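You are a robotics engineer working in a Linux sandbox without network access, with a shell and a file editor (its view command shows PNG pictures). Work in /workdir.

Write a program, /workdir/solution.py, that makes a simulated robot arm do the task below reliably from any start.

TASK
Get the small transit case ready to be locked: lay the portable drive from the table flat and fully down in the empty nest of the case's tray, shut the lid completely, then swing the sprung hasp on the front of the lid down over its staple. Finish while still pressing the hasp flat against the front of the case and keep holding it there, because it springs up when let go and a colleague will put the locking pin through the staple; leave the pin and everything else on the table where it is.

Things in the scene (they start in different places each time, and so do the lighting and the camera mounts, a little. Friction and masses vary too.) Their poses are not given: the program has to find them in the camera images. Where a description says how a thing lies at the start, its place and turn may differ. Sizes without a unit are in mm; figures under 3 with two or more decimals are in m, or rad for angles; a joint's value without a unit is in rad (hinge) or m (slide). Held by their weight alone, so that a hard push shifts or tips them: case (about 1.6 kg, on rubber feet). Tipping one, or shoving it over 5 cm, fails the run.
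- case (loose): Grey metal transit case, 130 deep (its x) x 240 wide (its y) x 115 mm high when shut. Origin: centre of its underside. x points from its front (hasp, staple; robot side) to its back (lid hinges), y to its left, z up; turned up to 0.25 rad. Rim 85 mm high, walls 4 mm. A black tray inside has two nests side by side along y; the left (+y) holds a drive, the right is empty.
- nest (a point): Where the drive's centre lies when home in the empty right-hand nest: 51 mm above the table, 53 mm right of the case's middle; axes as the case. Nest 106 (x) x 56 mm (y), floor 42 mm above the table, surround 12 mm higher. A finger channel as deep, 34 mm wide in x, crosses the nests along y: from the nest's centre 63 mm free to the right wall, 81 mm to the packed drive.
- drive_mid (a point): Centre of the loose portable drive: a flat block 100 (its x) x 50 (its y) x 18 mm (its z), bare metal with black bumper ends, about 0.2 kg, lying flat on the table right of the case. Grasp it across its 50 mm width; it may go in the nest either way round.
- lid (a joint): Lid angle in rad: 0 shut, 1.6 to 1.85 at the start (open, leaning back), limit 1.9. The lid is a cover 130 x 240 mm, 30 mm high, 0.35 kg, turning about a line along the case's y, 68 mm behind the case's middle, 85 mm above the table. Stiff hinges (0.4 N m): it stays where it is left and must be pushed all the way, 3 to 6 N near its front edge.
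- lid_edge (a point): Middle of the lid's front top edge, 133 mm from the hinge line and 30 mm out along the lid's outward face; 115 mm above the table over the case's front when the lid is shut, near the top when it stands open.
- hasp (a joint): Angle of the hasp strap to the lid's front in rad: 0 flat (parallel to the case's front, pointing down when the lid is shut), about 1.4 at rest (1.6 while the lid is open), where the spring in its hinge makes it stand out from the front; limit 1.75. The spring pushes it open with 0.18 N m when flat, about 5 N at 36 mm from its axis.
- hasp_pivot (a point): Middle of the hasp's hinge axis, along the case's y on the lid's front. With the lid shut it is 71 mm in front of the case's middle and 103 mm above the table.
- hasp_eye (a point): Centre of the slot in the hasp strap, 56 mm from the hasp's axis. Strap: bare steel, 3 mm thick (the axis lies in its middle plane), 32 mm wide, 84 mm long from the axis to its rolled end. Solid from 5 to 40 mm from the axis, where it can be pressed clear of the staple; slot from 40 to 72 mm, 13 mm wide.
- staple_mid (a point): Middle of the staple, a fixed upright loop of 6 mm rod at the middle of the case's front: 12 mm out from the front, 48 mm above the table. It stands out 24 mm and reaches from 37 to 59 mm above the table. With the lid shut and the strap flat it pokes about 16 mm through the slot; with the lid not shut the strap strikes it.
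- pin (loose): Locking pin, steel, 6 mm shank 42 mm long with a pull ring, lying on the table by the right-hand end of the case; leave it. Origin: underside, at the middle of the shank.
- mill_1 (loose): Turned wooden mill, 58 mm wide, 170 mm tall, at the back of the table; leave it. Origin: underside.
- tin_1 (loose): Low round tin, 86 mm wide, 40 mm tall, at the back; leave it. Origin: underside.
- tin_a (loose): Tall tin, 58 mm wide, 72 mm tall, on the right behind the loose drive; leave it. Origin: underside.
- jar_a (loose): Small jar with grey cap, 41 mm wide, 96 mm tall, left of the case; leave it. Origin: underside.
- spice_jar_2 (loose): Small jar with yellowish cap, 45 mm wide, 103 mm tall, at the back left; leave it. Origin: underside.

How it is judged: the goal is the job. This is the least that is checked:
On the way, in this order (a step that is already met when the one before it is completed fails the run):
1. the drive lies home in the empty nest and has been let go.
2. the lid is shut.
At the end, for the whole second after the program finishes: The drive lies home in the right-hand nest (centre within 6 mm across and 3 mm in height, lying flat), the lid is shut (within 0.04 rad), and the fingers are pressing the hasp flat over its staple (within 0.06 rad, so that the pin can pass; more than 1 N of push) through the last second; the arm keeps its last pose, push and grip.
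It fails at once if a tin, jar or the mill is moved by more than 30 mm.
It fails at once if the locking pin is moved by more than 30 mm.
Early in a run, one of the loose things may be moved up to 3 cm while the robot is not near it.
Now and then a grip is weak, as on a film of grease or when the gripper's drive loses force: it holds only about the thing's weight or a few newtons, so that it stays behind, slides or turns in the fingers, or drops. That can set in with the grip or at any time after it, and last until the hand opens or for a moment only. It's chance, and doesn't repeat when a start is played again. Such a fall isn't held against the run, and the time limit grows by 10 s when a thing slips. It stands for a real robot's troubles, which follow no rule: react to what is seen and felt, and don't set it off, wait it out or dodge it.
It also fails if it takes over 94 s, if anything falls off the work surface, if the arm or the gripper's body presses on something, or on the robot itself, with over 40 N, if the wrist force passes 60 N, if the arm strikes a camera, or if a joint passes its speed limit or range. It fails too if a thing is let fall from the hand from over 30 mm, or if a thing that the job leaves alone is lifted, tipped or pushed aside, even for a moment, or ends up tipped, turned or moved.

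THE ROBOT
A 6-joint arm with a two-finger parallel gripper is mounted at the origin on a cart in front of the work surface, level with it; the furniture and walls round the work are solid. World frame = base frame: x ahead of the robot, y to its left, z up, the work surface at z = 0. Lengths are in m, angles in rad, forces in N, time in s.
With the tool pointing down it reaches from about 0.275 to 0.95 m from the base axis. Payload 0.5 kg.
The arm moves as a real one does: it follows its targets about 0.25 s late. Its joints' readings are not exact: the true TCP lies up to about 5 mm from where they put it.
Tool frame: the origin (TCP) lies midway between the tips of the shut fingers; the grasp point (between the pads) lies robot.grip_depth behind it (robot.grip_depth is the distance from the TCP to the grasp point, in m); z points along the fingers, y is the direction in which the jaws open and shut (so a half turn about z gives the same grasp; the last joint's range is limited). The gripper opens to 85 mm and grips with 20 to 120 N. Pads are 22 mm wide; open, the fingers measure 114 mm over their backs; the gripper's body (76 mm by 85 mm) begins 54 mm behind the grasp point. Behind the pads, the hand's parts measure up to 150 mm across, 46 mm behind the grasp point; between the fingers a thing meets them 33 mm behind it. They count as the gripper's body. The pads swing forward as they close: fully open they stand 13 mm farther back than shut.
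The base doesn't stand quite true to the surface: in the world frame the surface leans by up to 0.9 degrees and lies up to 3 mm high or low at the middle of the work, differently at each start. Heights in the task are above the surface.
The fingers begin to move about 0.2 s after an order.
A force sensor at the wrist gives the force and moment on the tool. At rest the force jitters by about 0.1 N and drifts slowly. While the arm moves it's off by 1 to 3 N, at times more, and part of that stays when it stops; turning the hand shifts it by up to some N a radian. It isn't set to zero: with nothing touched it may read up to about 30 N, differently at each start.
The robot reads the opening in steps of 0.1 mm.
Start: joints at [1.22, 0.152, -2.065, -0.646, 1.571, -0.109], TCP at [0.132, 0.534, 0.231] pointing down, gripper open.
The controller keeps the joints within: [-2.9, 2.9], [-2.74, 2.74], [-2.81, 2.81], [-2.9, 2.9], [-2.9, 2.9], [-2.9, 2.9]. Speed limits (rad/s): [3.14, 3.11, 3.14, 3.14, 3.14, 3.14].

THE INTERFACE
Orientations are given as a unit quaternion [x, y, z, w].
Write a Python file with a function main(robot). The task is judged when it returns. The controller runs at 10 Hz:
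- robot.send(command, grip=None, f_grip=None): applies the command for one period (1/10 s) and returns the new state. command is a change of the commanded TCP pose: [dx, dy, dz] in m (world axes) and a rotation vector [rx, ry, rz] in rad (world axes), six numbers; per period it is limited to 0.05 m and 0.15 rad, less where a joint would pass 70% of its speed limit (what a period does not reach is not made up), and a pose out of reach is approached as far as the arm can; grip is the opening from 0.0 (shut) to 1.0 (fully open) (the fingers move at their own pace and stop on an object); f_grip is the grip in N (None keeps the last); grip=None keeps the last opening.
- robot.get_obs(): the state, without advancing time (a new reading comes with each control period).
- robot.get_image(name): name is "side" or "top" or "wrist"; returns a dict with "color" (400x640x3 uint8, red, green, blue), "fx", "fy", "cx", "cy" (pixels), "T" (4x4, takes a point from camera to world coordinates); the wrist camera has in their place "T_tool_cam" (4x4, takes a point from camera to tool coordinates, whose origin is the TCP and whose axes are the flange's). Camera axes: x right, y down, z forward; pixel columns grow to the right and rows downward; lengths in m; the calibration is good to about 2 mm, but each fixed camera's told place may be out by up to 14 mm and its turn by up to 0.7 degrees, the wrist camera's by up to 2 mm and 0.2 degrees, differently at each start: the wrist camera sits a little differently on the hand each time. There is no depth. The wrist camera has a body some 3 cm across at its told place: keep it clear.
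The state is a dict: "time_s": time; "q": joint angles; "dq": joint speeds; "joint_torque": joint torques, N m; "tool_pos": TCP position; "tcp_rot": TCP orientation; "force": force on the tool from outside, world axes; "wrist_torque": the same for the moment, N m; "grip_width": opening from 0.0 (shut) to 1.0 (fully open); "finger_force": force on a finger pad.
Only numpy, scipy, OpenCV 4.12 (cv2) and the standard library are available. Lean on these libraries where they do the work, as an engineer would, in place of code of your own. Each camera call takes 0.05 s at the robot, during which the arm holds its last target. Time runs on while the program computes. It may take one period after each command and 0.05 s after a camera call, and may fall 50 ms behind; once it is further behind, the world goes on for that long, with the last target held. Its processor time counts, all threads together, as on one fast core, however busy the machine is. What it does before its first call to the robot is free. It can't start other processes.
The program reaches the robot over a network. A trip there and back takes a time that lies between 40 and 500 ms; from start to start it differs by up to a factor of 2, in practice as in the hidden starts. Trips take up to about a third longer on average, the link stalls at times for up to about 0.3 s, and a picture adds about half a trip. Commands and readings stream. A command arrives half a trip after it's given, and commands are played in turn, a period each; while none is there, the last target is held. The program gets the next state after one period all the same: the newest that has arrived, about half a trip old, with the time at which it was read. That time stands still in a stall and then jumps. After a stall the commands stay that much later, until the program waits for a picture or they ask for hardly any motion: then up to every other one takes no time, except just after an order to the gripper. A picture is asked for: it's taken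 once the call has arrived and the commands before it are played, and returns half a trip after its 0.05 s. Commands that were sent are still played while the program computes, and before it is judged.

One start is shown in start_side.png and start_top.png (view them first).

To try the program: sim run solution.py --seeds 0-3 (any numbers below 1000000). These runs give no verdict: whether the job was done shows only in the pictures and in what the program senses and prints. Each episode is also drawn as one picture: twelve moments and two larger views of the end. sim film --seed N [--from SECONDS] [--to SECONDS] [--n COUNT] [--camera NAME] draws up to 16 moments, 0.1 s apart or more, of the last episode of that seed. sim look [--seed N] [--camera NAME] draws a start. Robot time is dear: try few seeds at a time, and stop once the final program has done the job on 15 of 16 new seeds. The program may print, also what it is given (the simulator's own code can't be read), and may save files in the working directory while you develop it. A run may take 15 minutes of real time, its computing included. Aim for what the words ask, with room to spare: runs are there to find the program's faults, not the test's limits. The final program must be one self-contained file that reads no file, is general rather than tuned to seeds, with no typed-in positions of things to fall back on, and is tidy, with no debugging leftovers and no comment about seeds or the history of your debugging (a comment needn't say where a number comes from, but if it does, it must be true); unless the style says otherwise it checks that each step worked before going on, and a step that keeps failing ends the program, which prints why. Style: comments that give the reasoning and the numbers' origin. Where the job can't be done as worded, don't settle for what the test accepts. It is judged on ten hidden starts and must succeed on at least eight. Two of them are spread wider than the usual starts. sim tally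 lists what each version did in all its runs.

View /workdir/start_side.png

View /workdir/start_top.png

```bash
cd /workdir; ls -la; sim --help; sim run --help; sim film --help; sim look --help; nproc; python3 -c "import sys,numpy,scipy,cv2;print(sys.version,numpy.__version__,scipy.__version__,cv2.__version__)"
```

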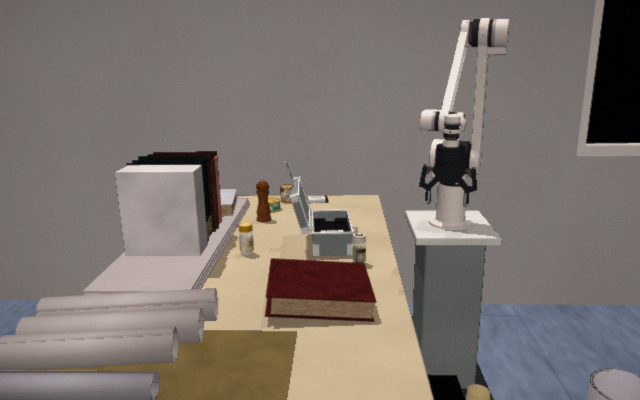

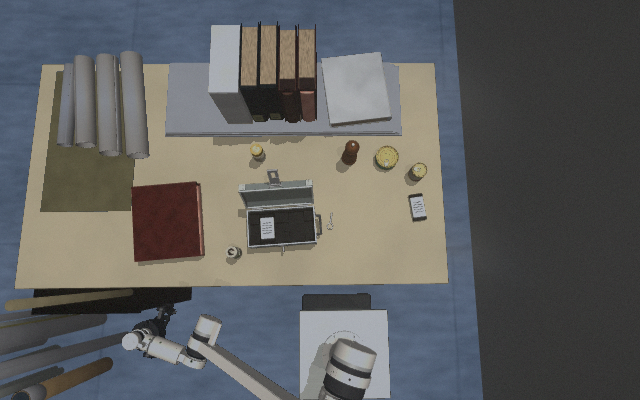

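```text
total 740
drwxr-xr-x  3 agent agent   4096 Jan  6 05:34 .
drwxr-xr-x 23 root  root    4096 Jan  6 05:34 ..
drwxr-xr-x  2 agent agent   4096 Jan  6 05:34 pics
-rw-r--r--  1 agent agent 362940 Jan  1  1970 start_side.png
-rw-r--r--  1 agent agent 377604 Jan  1  1970 start_top.png
usage: sim [-h] {run,look,film,tally} ...

positional arguments:
  {run,look,film,tally}

options:
  -h, --help            show this help message and exit
usage: sim run [-h] [--seeds SEEDS] [--film] program

positional arguments:
  program

options:
  -h, --help     show this help message and exit
  --seeds SEEDS
  --film
usage: sim film [-h] [--seed SEED] [--from START] [--to STOP] [--n N]
                [--camera CAMERA]

options:
  -h, --help       show this help message and exit
  --seed SEED
  --from START
  --to STOP
  --n N
  --camera CAMERA
usage: sim look [-h] [--seed SEED] [--camera CAMERA]

options:
  -h, --help       show this help message and exit
  --seed SEED
  --camera CAMERA
4
3.13.15 (main, Aug  5 2026, 12:25:43) [GCC 15.3.0] 2.3.5 1.16.1 4.12.0
```

```bash
cd /workdir; for s in 0 1 2 3 4 5; do sim look --seed $s --camera top; done; sim look --seed 0 --camera wrist; sim look --seed 1; ls pics; sim tally
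```

```text
picture: /workdir/pics/look_1.png
picture: /workdir/pics/look_2.png
picture: /workdir/pics/look_3.png
picture: /workdir/pics/look_4.png
picture: /workdir/pics/look_5.png
picture: /workdir/pics/look_6.png
picture: /workdir/pics/look_7.png
picture: /workdir/pics/look_8.png
look_1.png
look_2.png
look_3.png
look_4.png
look_5.png
look_6.png
look_7.png
look_8.png
no runs yet
```

```bash
cd /workdir; python3 -c "
import cv2,numpy as np
I=[cv2.imread(f'pics/look_{i}.png') for i in range(1,9)]
print([i.shape for i in I])
cv2.imwrite('m.png',np.vstack([np.hstack(I[i:i+2]) for i in (0,2,4)]))
"
```

View /workdir/m.png

View /workdir/pics/look_7.png

```text
[(400, 640, 3), (400, 640, 3), (400, 640, 3), (400, 640, 3), (400, 640, 3), (400, 640, 3), (400, 640, 3), (400, 640, 3)]
```

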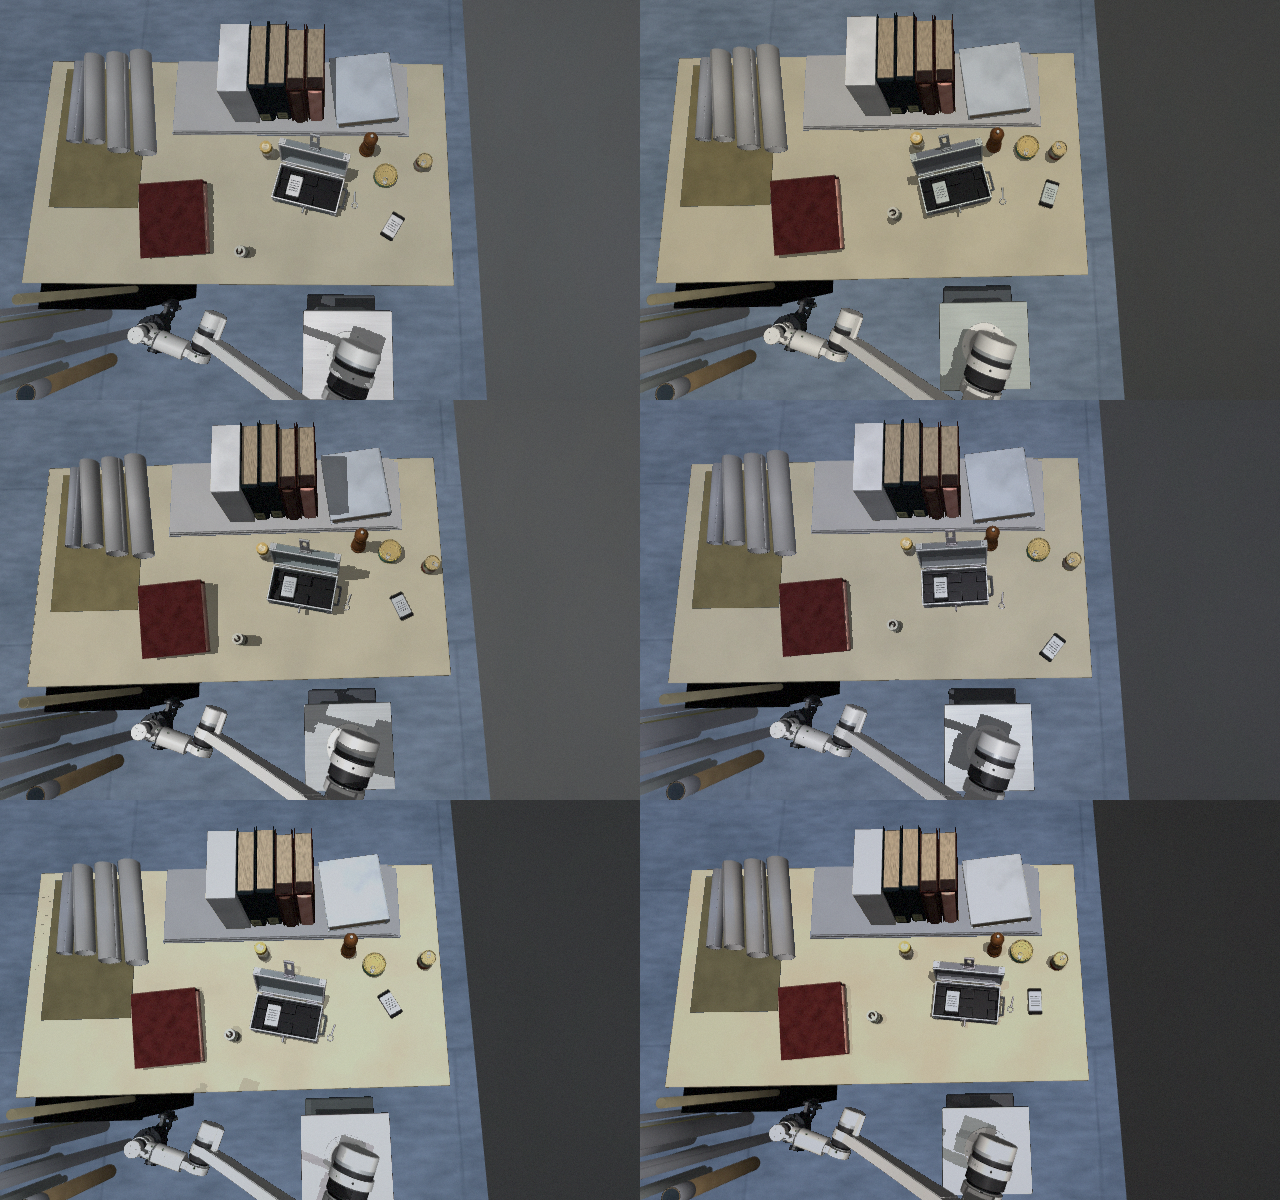

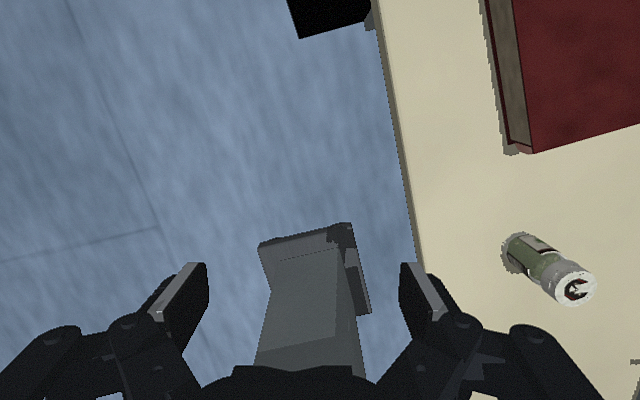

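```bash
cd /workdir; mkdir -p d; cat > p0.py <<'E'
import numpy as np, pickle
from scipy.spatial.transform import Rotation as R
np.set_printoptions(precision=4,suppress=True)
def main(robot):
    print([a for a in dir(robot) if not a.startswith('_')], robot.grip_depth)
    o=robot.get_obs(); print(o)
    print(R.from_quat(o['tcp_rot']).as_matrix())
    D={}
    for n in ('top','side','wrist'):
        D[n]=robot.get_image(n); print(n,{k:v for k,v in D[n].items() if k!='color'}, robot.get_obs()['time_s'])
    for i in range(25):
        o=robot.send([0,0,0.02 if i<5 else 0,0,0,0]); print(o['time_s'],o['tool_pos'],o['force'])
    pickle.dump(D,open('d/p0.pkl','wb'))
E
sim run p0.py --seeds 0
```

```text
seed 0: ran (4.34 s)
  peaks (forces smoothed over 0.04 s; joint_speed as a share of its limit): {'wrist_N': 0.96, 'joint_speed': 0.16}
  printed:
    ['MotionError', 'get_image', 'get_obs', 'grip_depth', 'send'] 0.0187
    {'time_s': 0.0, 'q': array([ 1.2198,  0.1522, -2.0659, -0.6454,  1.5708, -0.1092]), 'dq': array([ 0.0006, -0.0003, -0.0008, -0.0009, -0.0003, -0.0002]), 'joint_torque': array([  0.0012, -16.5457,  12.5426,  -2.056 ,  -0.0081,   0.0091]), 'tool_pos': array([0.1315, 0.5335, 0.2306]), 'tcp_rot': array([ 0.7872,  0.6167, -0.0008,  0.0005]), 'force': array([  3.7548,   7.1678, -12.0029]), 'wrist_torque': array([ 0.1862, -0.2284, -0.0774]), 'finger_force': 0.0, 'grip_width': 0.9995901639344263}
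    [[ 0.2394  0.9709 -0.0006]
     [ 0.9709 -0.2394 -0.0017]
     [-0.0018 -0.0002 -1.    ]]
    top {'fx': 395.2672091910868, 'fy': 395.2672091910868, 'cx': 326.50054631776027, 'cy': 199.57698264793552, 'T': array([[-0.0031, -0.9844,  0.1761,  0.2985],
           [-1.    ,  0.0042,  0.006 ,  0.0678],
           [-0.0067, -0.1761, -0.9843,  1.4816],
           [ 0.    ,  0.    ,  0.    ,  1.    ]])} 0.1167
    side {'fx': 504.2616496794852, 'fy': 504.2616496794852, 'cx': 314.6517160958554, 'cy': 190.60190438234423, 'T': array([[-0.9982, -0.0089,  0.0597,  0.4046],
           [-0.0598,  0.2771, -0.959 ,  1.8252],
           [-0.008 , -0.9608, -0.2772,  0.6545],
           [ 0.    ,  0.    ,  0.    ,  1.    ]])} 0.2667
    wrist {'fx': 326.2532699741807, 'fy': 326.2532699741807, 'cx': 319.7091623274333, 'cy': 200.73985145736023, 'T_tool_cam': array([[ 0.001 , -0.9546, -0.2978,  0.0778],
           [ 1.    ,  0.0011, -0.0002,  0.0071],
           [ 0.0005, -0.2978,  0.9546, -0.1425],
           [ 0.    ,  0.    ,  0.    ,  1.    ]])} 0.4417
    0.5417 [0.1316 0.5338 0.231 ] [  3.6221   7.2429 -12.2524]
    0.65 [0.1317 0.534  0.2315] [  3.607    7.7408 -12.3317]
    0.7167 [0.1315 0.5334 0.2346] [  2.9513   6.6942 -13.2106]
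    0.85 [0.1318 0.5342 0.2528] [  3.908    6.0346 -12.0185]
    0.95 [0.1319 0.5347 0.2703] [  3.0657   6.1215 -12.9922]
    1.0333 [0.132  0.5349 0.2857] [  4.0824   8.092  -11.2023]
    1.1333 [0.1321 0.5351 0.3048] [  4.3534   8.031  -12.0449]
    1.25 [0.1323 0.5356 0.3218] [  3.3941   7.3452 -11.2189]
    1.35 [0.132  0.5348 0.3271] [  3.4706   7.4499 -12.2595]
    1.45 [0.1317 0.5341 0.3285] [  3.6002   7.062  -12.0766]
    1.55 [0.1316 0.5339 0.3294] [  3.725    7.4242 -12.1324]
    1.65 [0.1316 0.5339 0.3301] [  3.8477   7.7433 -11.8791]
    1.75 [0.1317 0.5339 0.3306] [  4.1277   7.5751 -12.4636]
    1.85 [0.1317 0.534  0.3309] [  4.0714   7.7194 -12.3966]
    1.95 [0.1317 0.534  0.3311] [  4.1458   7.4851 -12.1967]
    2.05 [0.1317 0.534  0.3312] [  3.9069   7.2656 -12.4911]
    2.1417 [0.1317 0.534  0.3312] [  4.01     7.6046 -12.237 ]
    2.25 [0.1317 0.534  0.3313] [  3.7073   7.598  -12.4623]
    2.35 [0.1317 0.534  0.3313] [  3.8672   7.343  -12.1476]
    2.45 [0.1317 0.534  0.3313] [  3.7516   7.6335 -12.4548]
    2.55 [0.1317 0.534  0.3313] [  3.833    7.3683 -12.5851]
    2.65 [0.1317 0.534  0.3313] [  4.0596   7.5379 -12.5187]
    2.75 [0.1317 0.534  0.3313] [  3.5923   7.4913 -12.3515]
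    2.85 [0.1317 0.534  0.3313] [  3.6757   7.3999 -12.4615]
    2.95 [0.1317 0.534  0.3313] [  3.8008   7.5172 -12.5087]
seed 0 drawn, picture: /workdir/pics/film_1_0.png
1 run
```

```bash
cd /workdir; cat > t1.py <<'E'
import pickle,cv2,numpy as np
D=pickle.load(open('d/p0.pkl','rb'))
t=D['top']
cv2.imwrite('m.png',cv2.resize(t['color'][100:300,220:470,::-1],None,fx=5,fy=5,interpolation=cv2.INTER_CUBIC))
def bp(c,u,v,z):
    d=c['T'][:3,:3]@[(u-c['cx'])/c['fx'],(v-c['cy'])/c['fy'],1];p=c['T'][:3,3];return (p+d*(z-p[2])/d[2]).round(3)
for n,u,v,z in [('case',309,191,.085),('drive',393,226,.018),('tableFR',453,285,0),('tableBR',436,62,0),('binderbot',300,121,.02),('boards',300,134,0),('book',208,215,.05),('mill',368,153,0)]: print(n,bp(t,u,v,z))
for z in (.28,.32,.36):print(bp(t,324,86,z),bp(t,217,86,z))
print(bp(t,324,121,0.02),bp(t,230,121,0.02))
E
python3 t1.py
```

View /workdir/m.png

```text
case [0.58  0.139 0.085]
drive [ 0.46  -0.17   0.018]
tableFR [ 0.244 -0.385  0.   ]
tableBR [ 1.128 -0.369  0.   ]
binderbot [0.872 0.179 0.02 ]
boards [0.826 0.18  0.   ]
book [0.499 0.511 0.05 ]
mill [ 0.747 -0.085  0.   ]
[0.889 0.082 0.28 ] [0.891 0.431 0.28 ]
[0.87  0.082 0.32 ] [0.872 0.419 0.32 ]
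[0.85  0.081 0.36 ] [0.852 0.407 0.36 ]
[0.871 0.086 0.02 ] [0.873 0.452 0.02 ]
```

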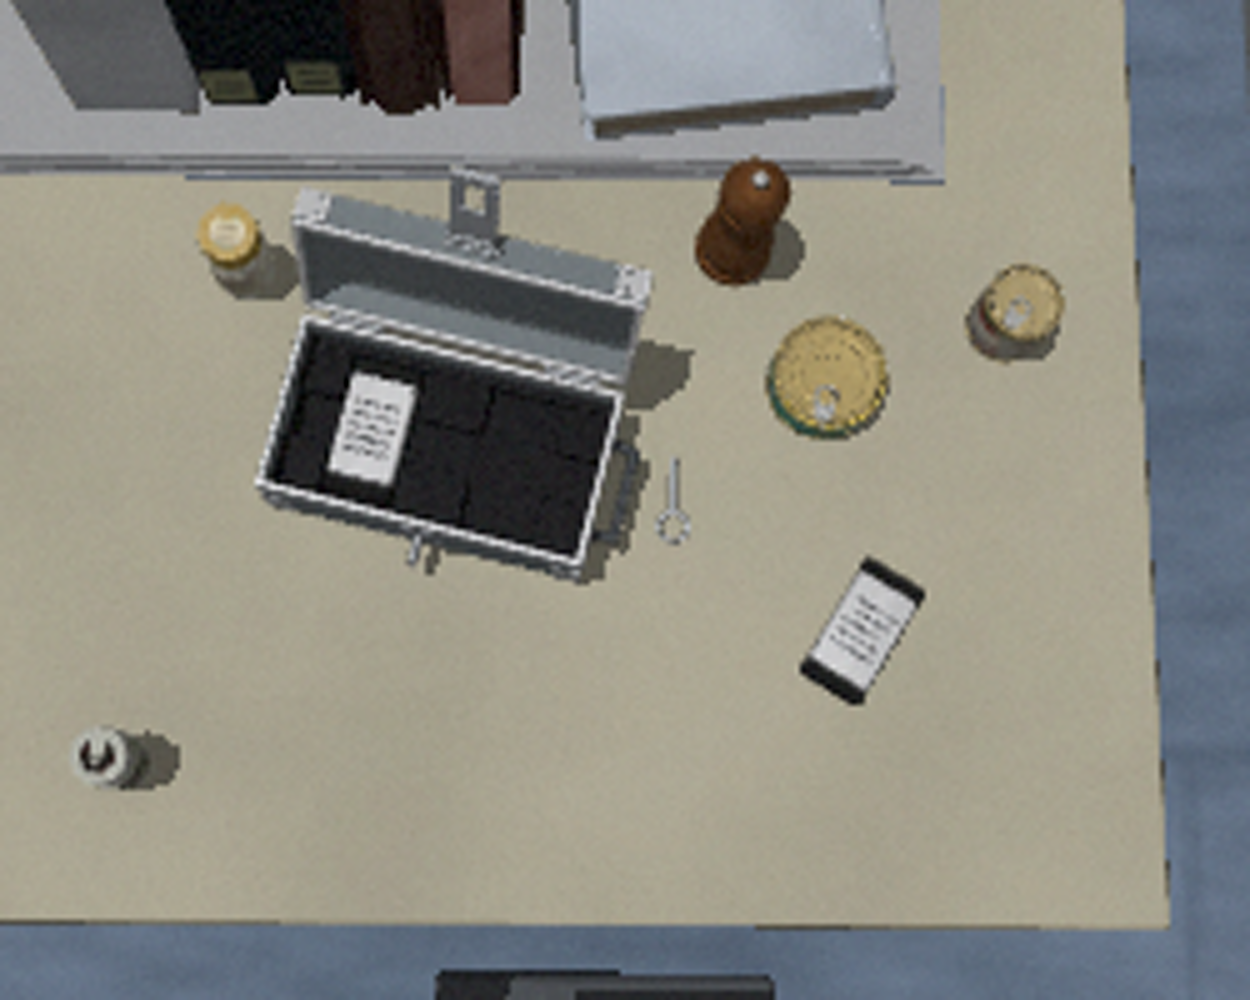

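```bash
cd /workdir; cat > p1.py <<'E'
import numpy as np, pickle
from scipy.spatial.transform import Rotation as R
np.set_printoptions(precision=4,suppress=True)
def rot(yaw,lean): return R.from_euler('ZYX',[yaw,-lean,np.pi])
def main(robot):
    L=[];P=[]
    o=robot.get_obs(); S=dict(p=o['tool_pos'].copy(),r=R.from_quat(o['tcp_rot']))
    def send(c,g=None):
        o=robot.send(c,grip=g); L.append((o,S['p'].copy(),S['r'].as_quat())); return o
    def move(p,r,v=.35,g=None,w=6):
        d=np.array(p)-S['p']; a=(r*S['r'].inv()).as_rotvec()
        n=int(max(np.linalg.norm(d)/v,np.linalg.norm(a)/.8,.4)*15)
        s=(1-np.cos(np.linspace(0,np.pi,n+1)))/2
        for k in np.diff(s):
            S['p']=S['p']+d*k;S['r']=R.from_rotvec(a*k)*S['r'];send(np.r_[d*k,a*k],g)
        for i in range(w):o=send(np.zeros(6),g)
        o=robot.get_obs();print(o['time_s'],o['tool_pos']-S['p'],o['q'],o['force'],o['grip_width'])
    def pic(n='wrist'):
        c=robot.get_image(n);c['obs']=send(np.zeros(6));P.append(c)
    pic('top')
    move([.25,.42,.33],rot(.9,.1),w=0)
    c=np.array([.58,.139,0]);Z=R.from_euler('z',-.25)
    move(c+Z.apply([-.075,0,.22]),rot(-.25,.3));pic()
    move(c+Z.apply([-.04,-.053,.15]),rot(-.25,.3));pic()
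    move(c+Z.apply([-.0,-.053,.115]),rot(-.25,.3));pic()
    move(c+Z.apply([-.04,-.1,.17]),rot(-.25,.3),w=0)
    move([.44,-.16,.13],rot(-.55,.3));pic()
    move([.455,-.17,.06],rot(-.55,.3));pic()
    for g in (.75,.59,0):
        move([.455,-.17,.06],rot(-.55,.3),g=g);pic();pic('side')
    move([.33,-.2,.1],rot(.4,.3),g=1);pic()
    move([.36,0,.12],rot(0,.4),g=1);pic()
    pickle.dump((L,P),open('d/p1.pkl','wb'))
E
sim run p1.py --seeds 0; python3 -c "
import pickle,cv2,numpy as np
L,P=pickle.load(open('d/p1.pkl','rb'))
W=[cv2.resize(c['color'][:,:,::-1],None,fx=1.5,fy=1.5,interpolation=cv2.INTER_CUBIC) for c in P if 'T_tool_cam' in c]
cv2.imwrite('m.png',np.vstack([np.hstack(W[i:i+2]) for i in (0,2)]))
cv2.imwrite('m2.png',np.vstack([np.hstack(W[i:i+2]) for i in (4,6)]))"
```

View /workdir/m.png

View /workdir/m2.png

```text
seed 0: ran (21.57 s)
  peaks (forces smoothed over 0.04 s; joint_speed as a share of its limit): {'wrist_N': 1.04, 'joint_speed': 0.56}
  printed:
    1.0083 [-0.0432  0.0468 -0.0334] [ 1.0369 -0.0461 -2.1191 -0.5719  1.5687 -0.0285] [  5.1491   7.6999 -12.5166] 0.9995901639344263
    3.725 [-0.0002  0.0009  0.0011] [ 0.2467  0.1308 -2.2926 -1.1202  1.4288  0.4763] [  3.9017   6.1394 -11.8953] 0.9995901639344263
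    5.2 [0.0007 0.0011 0.0022] [ 0.1152  0.3194 -2.3331 -1.3669  1.464   0.35  ] [  4.2233   5.7832 -12.0638] 0.9995901639344263
    6.6667 [-0.0001  0.0006  0.0014] [ 0.0865  0.4655 -2.2511 -1.4323  1.4723  0.3222] [  4.5975   6.0215 -11.7567] 0.9995901639344263
    7.5417 [ 0.028   0.0185 -0.0271] [ 0.0542  0.3618 -2.3113 -1.3928  1.4815  0.291 ] [  4.9521   7.152  -12.0979] 0.9995901639344263
    9.0417 [0.0008 0.0015 0.0013] [-0.4618  0.2915 -2.5279 -1.55    1.545   0.0826] [  4.1568   5.694  -11.4443] 0.9995901639344263
    10.5 [-0.0002  0.0007  0.0016] [-0.4695  0.5682 -2.4825 -1.7811  1.5467  0.0768] [  4.5188   5.9639 -11.3786] 0.9995901639344263
    11.975 [0.0002 0.0005 0.0007] [-0.4696  0.5717 -2.481  -1.7828  1.5467  0.0768] [  4.3975   5.6592 -11.751 ] 0.7499999999999999
    13.7083 [0.0002 0.0005 0.0007] [-0.4696  0.5717 -2.481  -1.7828  1.5467  0.0768] [  4.4071   5.8739 -11.4745] 0.5901639344262295
    15.425 [0.0002 0.0005 0.0007] [-0.4696  0.5717 -2.481  -1.7828  1.5467  0.0768] [  4.4374   5.8413 -11.4507] 0.0
    18.2417 [0.0006 0.0003 0.0005] [-0.8602  0.2143 -2.6763 -1.4155  1.8576 -1.2453] [  4.3523   6.4642 -12.0119] 0.9995901639344263
    19.9083 [ 0.0135 -0.0043  0.0021] [-0.2234  0.3477 -2.8093 -1.975   1.6583 -0.2073] [  4.3521   6.192  -11.6441] 0.9995901639344263
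seed 0 drawn, picture: /workdir/pics/film_2_0.png
1 run
```

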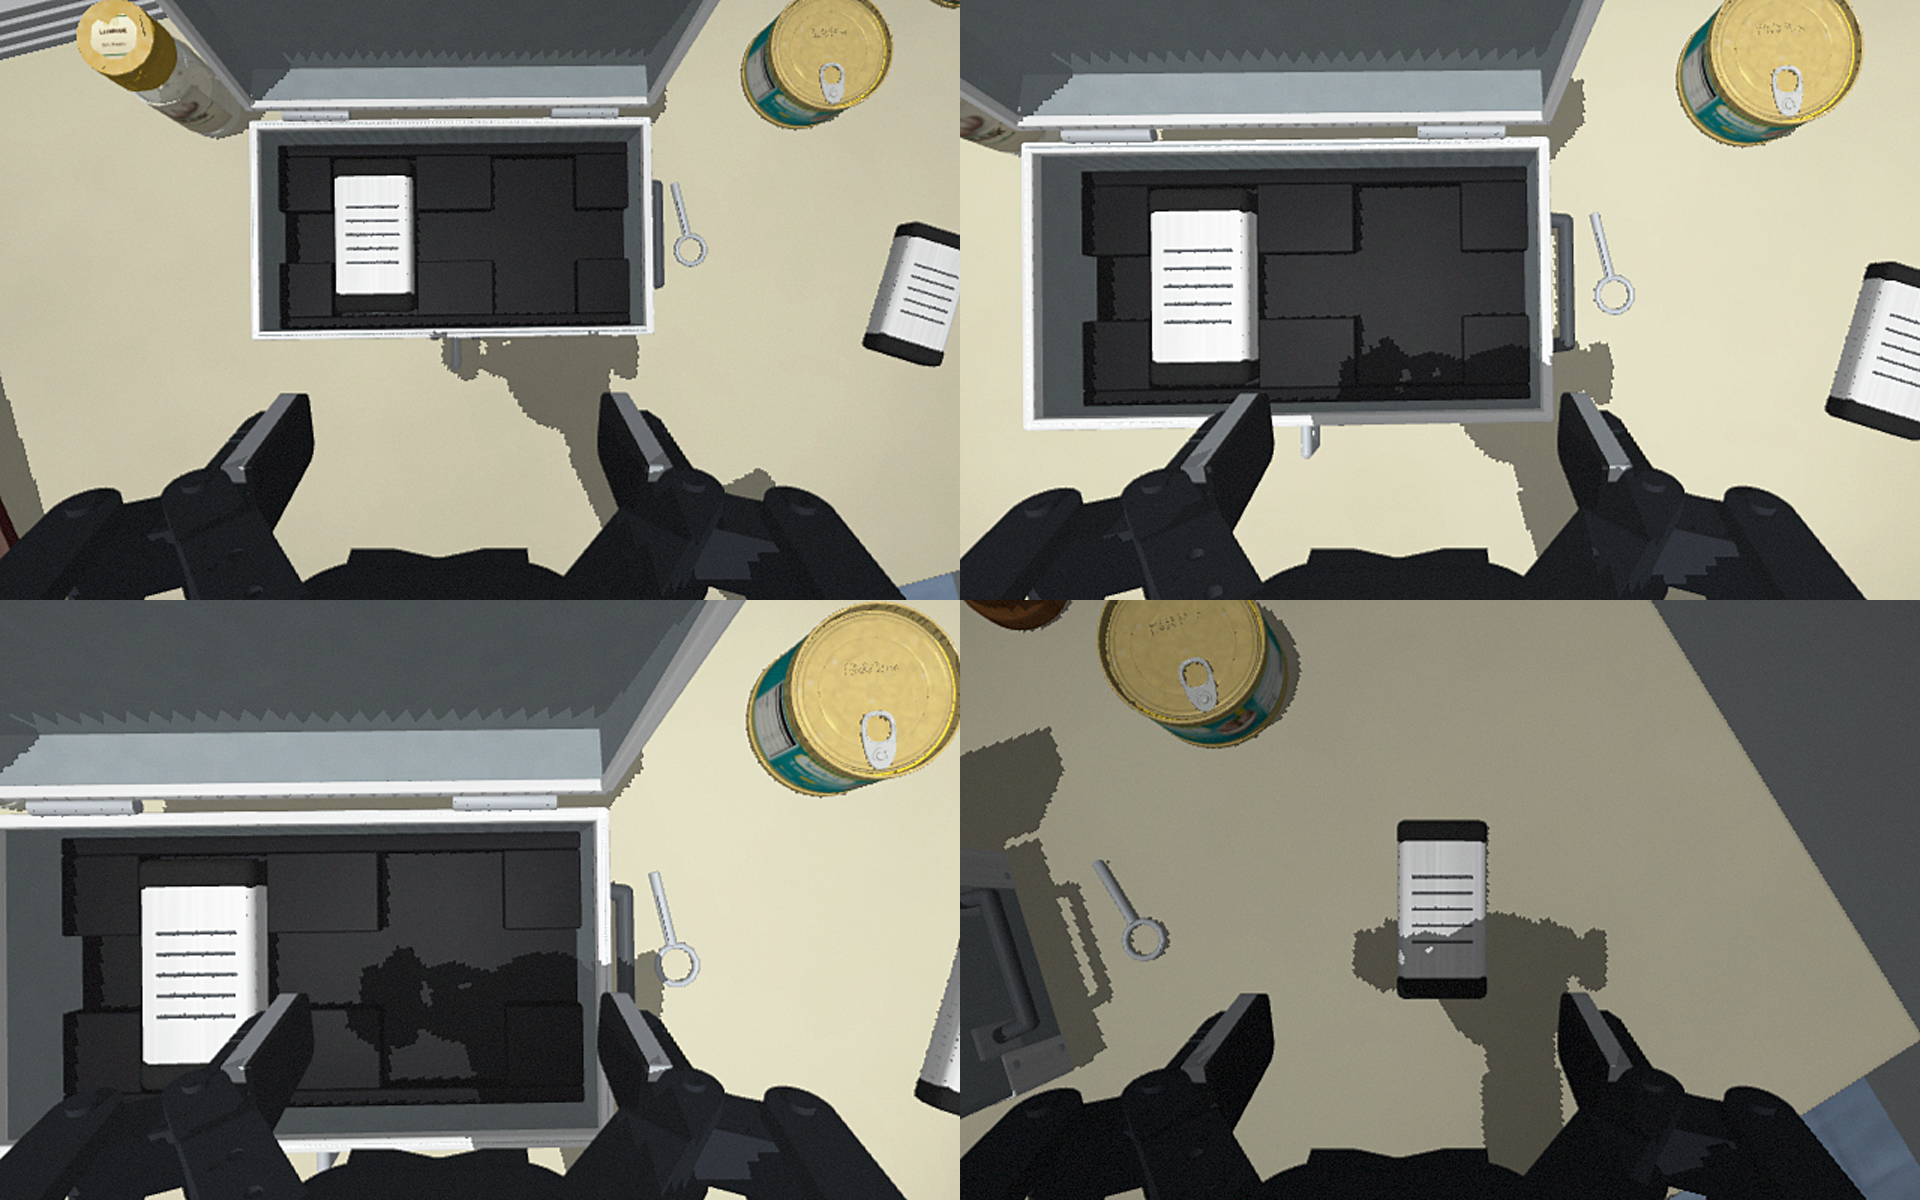

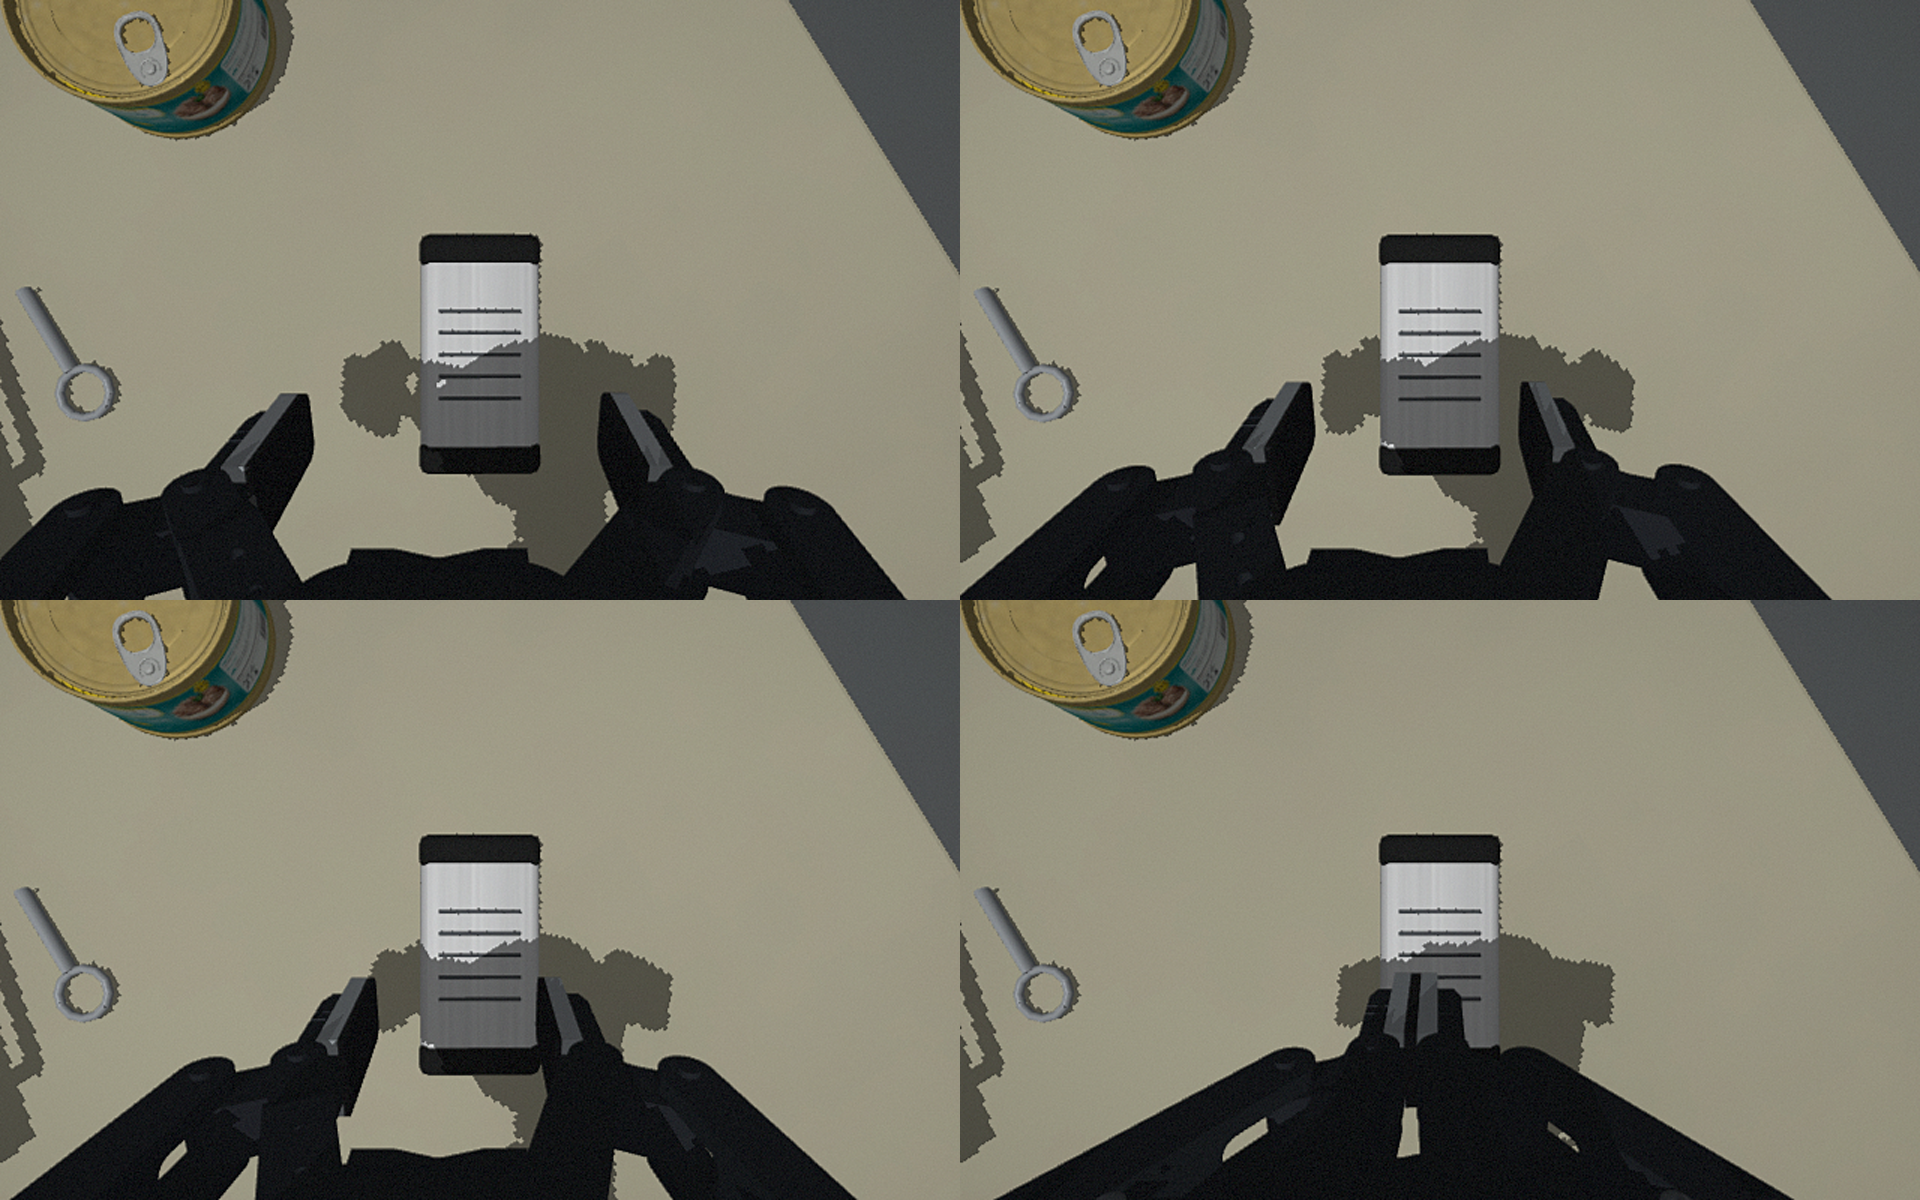

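```bash
cd /workdir; cat > t2.py <<'E'
import pickle,cv2,numpy as np
from scipy.optimize import least_squares
from scipy.spatial.transform import Rotation as R
np.set_printoptions(precision=4,suppress=True)
L,P=pickle.load(open('d/p1.pkl','rb'))
q=np.array([l[0]['q'] for l in L]);p=np.array([l[0]['tool_pos'] for l in L]);Q=R.from_quat([l[0]['tcp_rot'] for l in L])
import itertools
ax=dict(x=[1,0,0],y=[0,1,0],z=[0,0,1])
best=[]
for a5,s5,a6,s6 in itertools.product('xz',(1,-1),'xyz',(1,-1)):
    A=np.array([[0,0,1],[0,1,0],[0,-1,0],[0,1,0],s5*np.array(ax[a5]),s6*np.array(ax[a6])],float)
    r=R.identity(len(q));Rs=[]
    for i in range(6): r=r*R.from_rotvec(q[:,i:i+1]*A[i]);Rs.append(r)
    M=r.inv()*Q; e=(M*M.mean().inv()).magnitude().max();best.append((e,A,M.mean().as_matrix(),Rs))
e,A,M,Rs=min(best,key=lambda b:b[0]);print(e,A,M)
m=[r.as_matrix() for r in Rs]
J=np.stack([np.tile([0,0,1.],(len(q),1)),m[0][:,:,0],m[0][:,:,1],m[1][:,:,0],m[1][:,:,2],m[2][:,:,0],m[2][:,:,2],m[3][:,:,0],m[3][:,:,2],m[4]@A[5]],-1).reshape(-1,10)
x=np.linalg.lstsq(J,p.ravel(),rcond=None)[0];print(x,abs(J@x-p.ravel()).max())
W=[c for c in P if 'T_tool_cam' in c]
a=cv2.resize(W[4]['color'][145:325,260:380,::-1],None,fx=6,fy=6,interpolation=cv2.INTER_NEAREST)
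b=cv2.resize(W[1]['color'][75:295,230:410,::-1],None,fx=5,fy=5,interpolation=cv2.INTER_NEAREST)[:1080]
cv2.imwrite('m.png',np.hstack([a,b]))
E
python3 t2.py
```

View /workdir/m.png

View /workdir/pics/film_2_0.png

```text
3.223472853299375e-15 [[ 0.  0.  1.]
 [ 0.  1.  0.]
 [ 0. -1.  0.]
 [ 0.  1.  0.]
 [ 0.  0.  1.]
 [ 0. -1.  0.]] [[ 0. -1.  0.]
 [ 0.  0. -1.]
 [ 1.  0.  0.]]
[ 0.2596  0.      0.06   -0.      0.4367  0.      0.4097 -0.      0.1536
  0.2134] 8.881784197001252e-16
```

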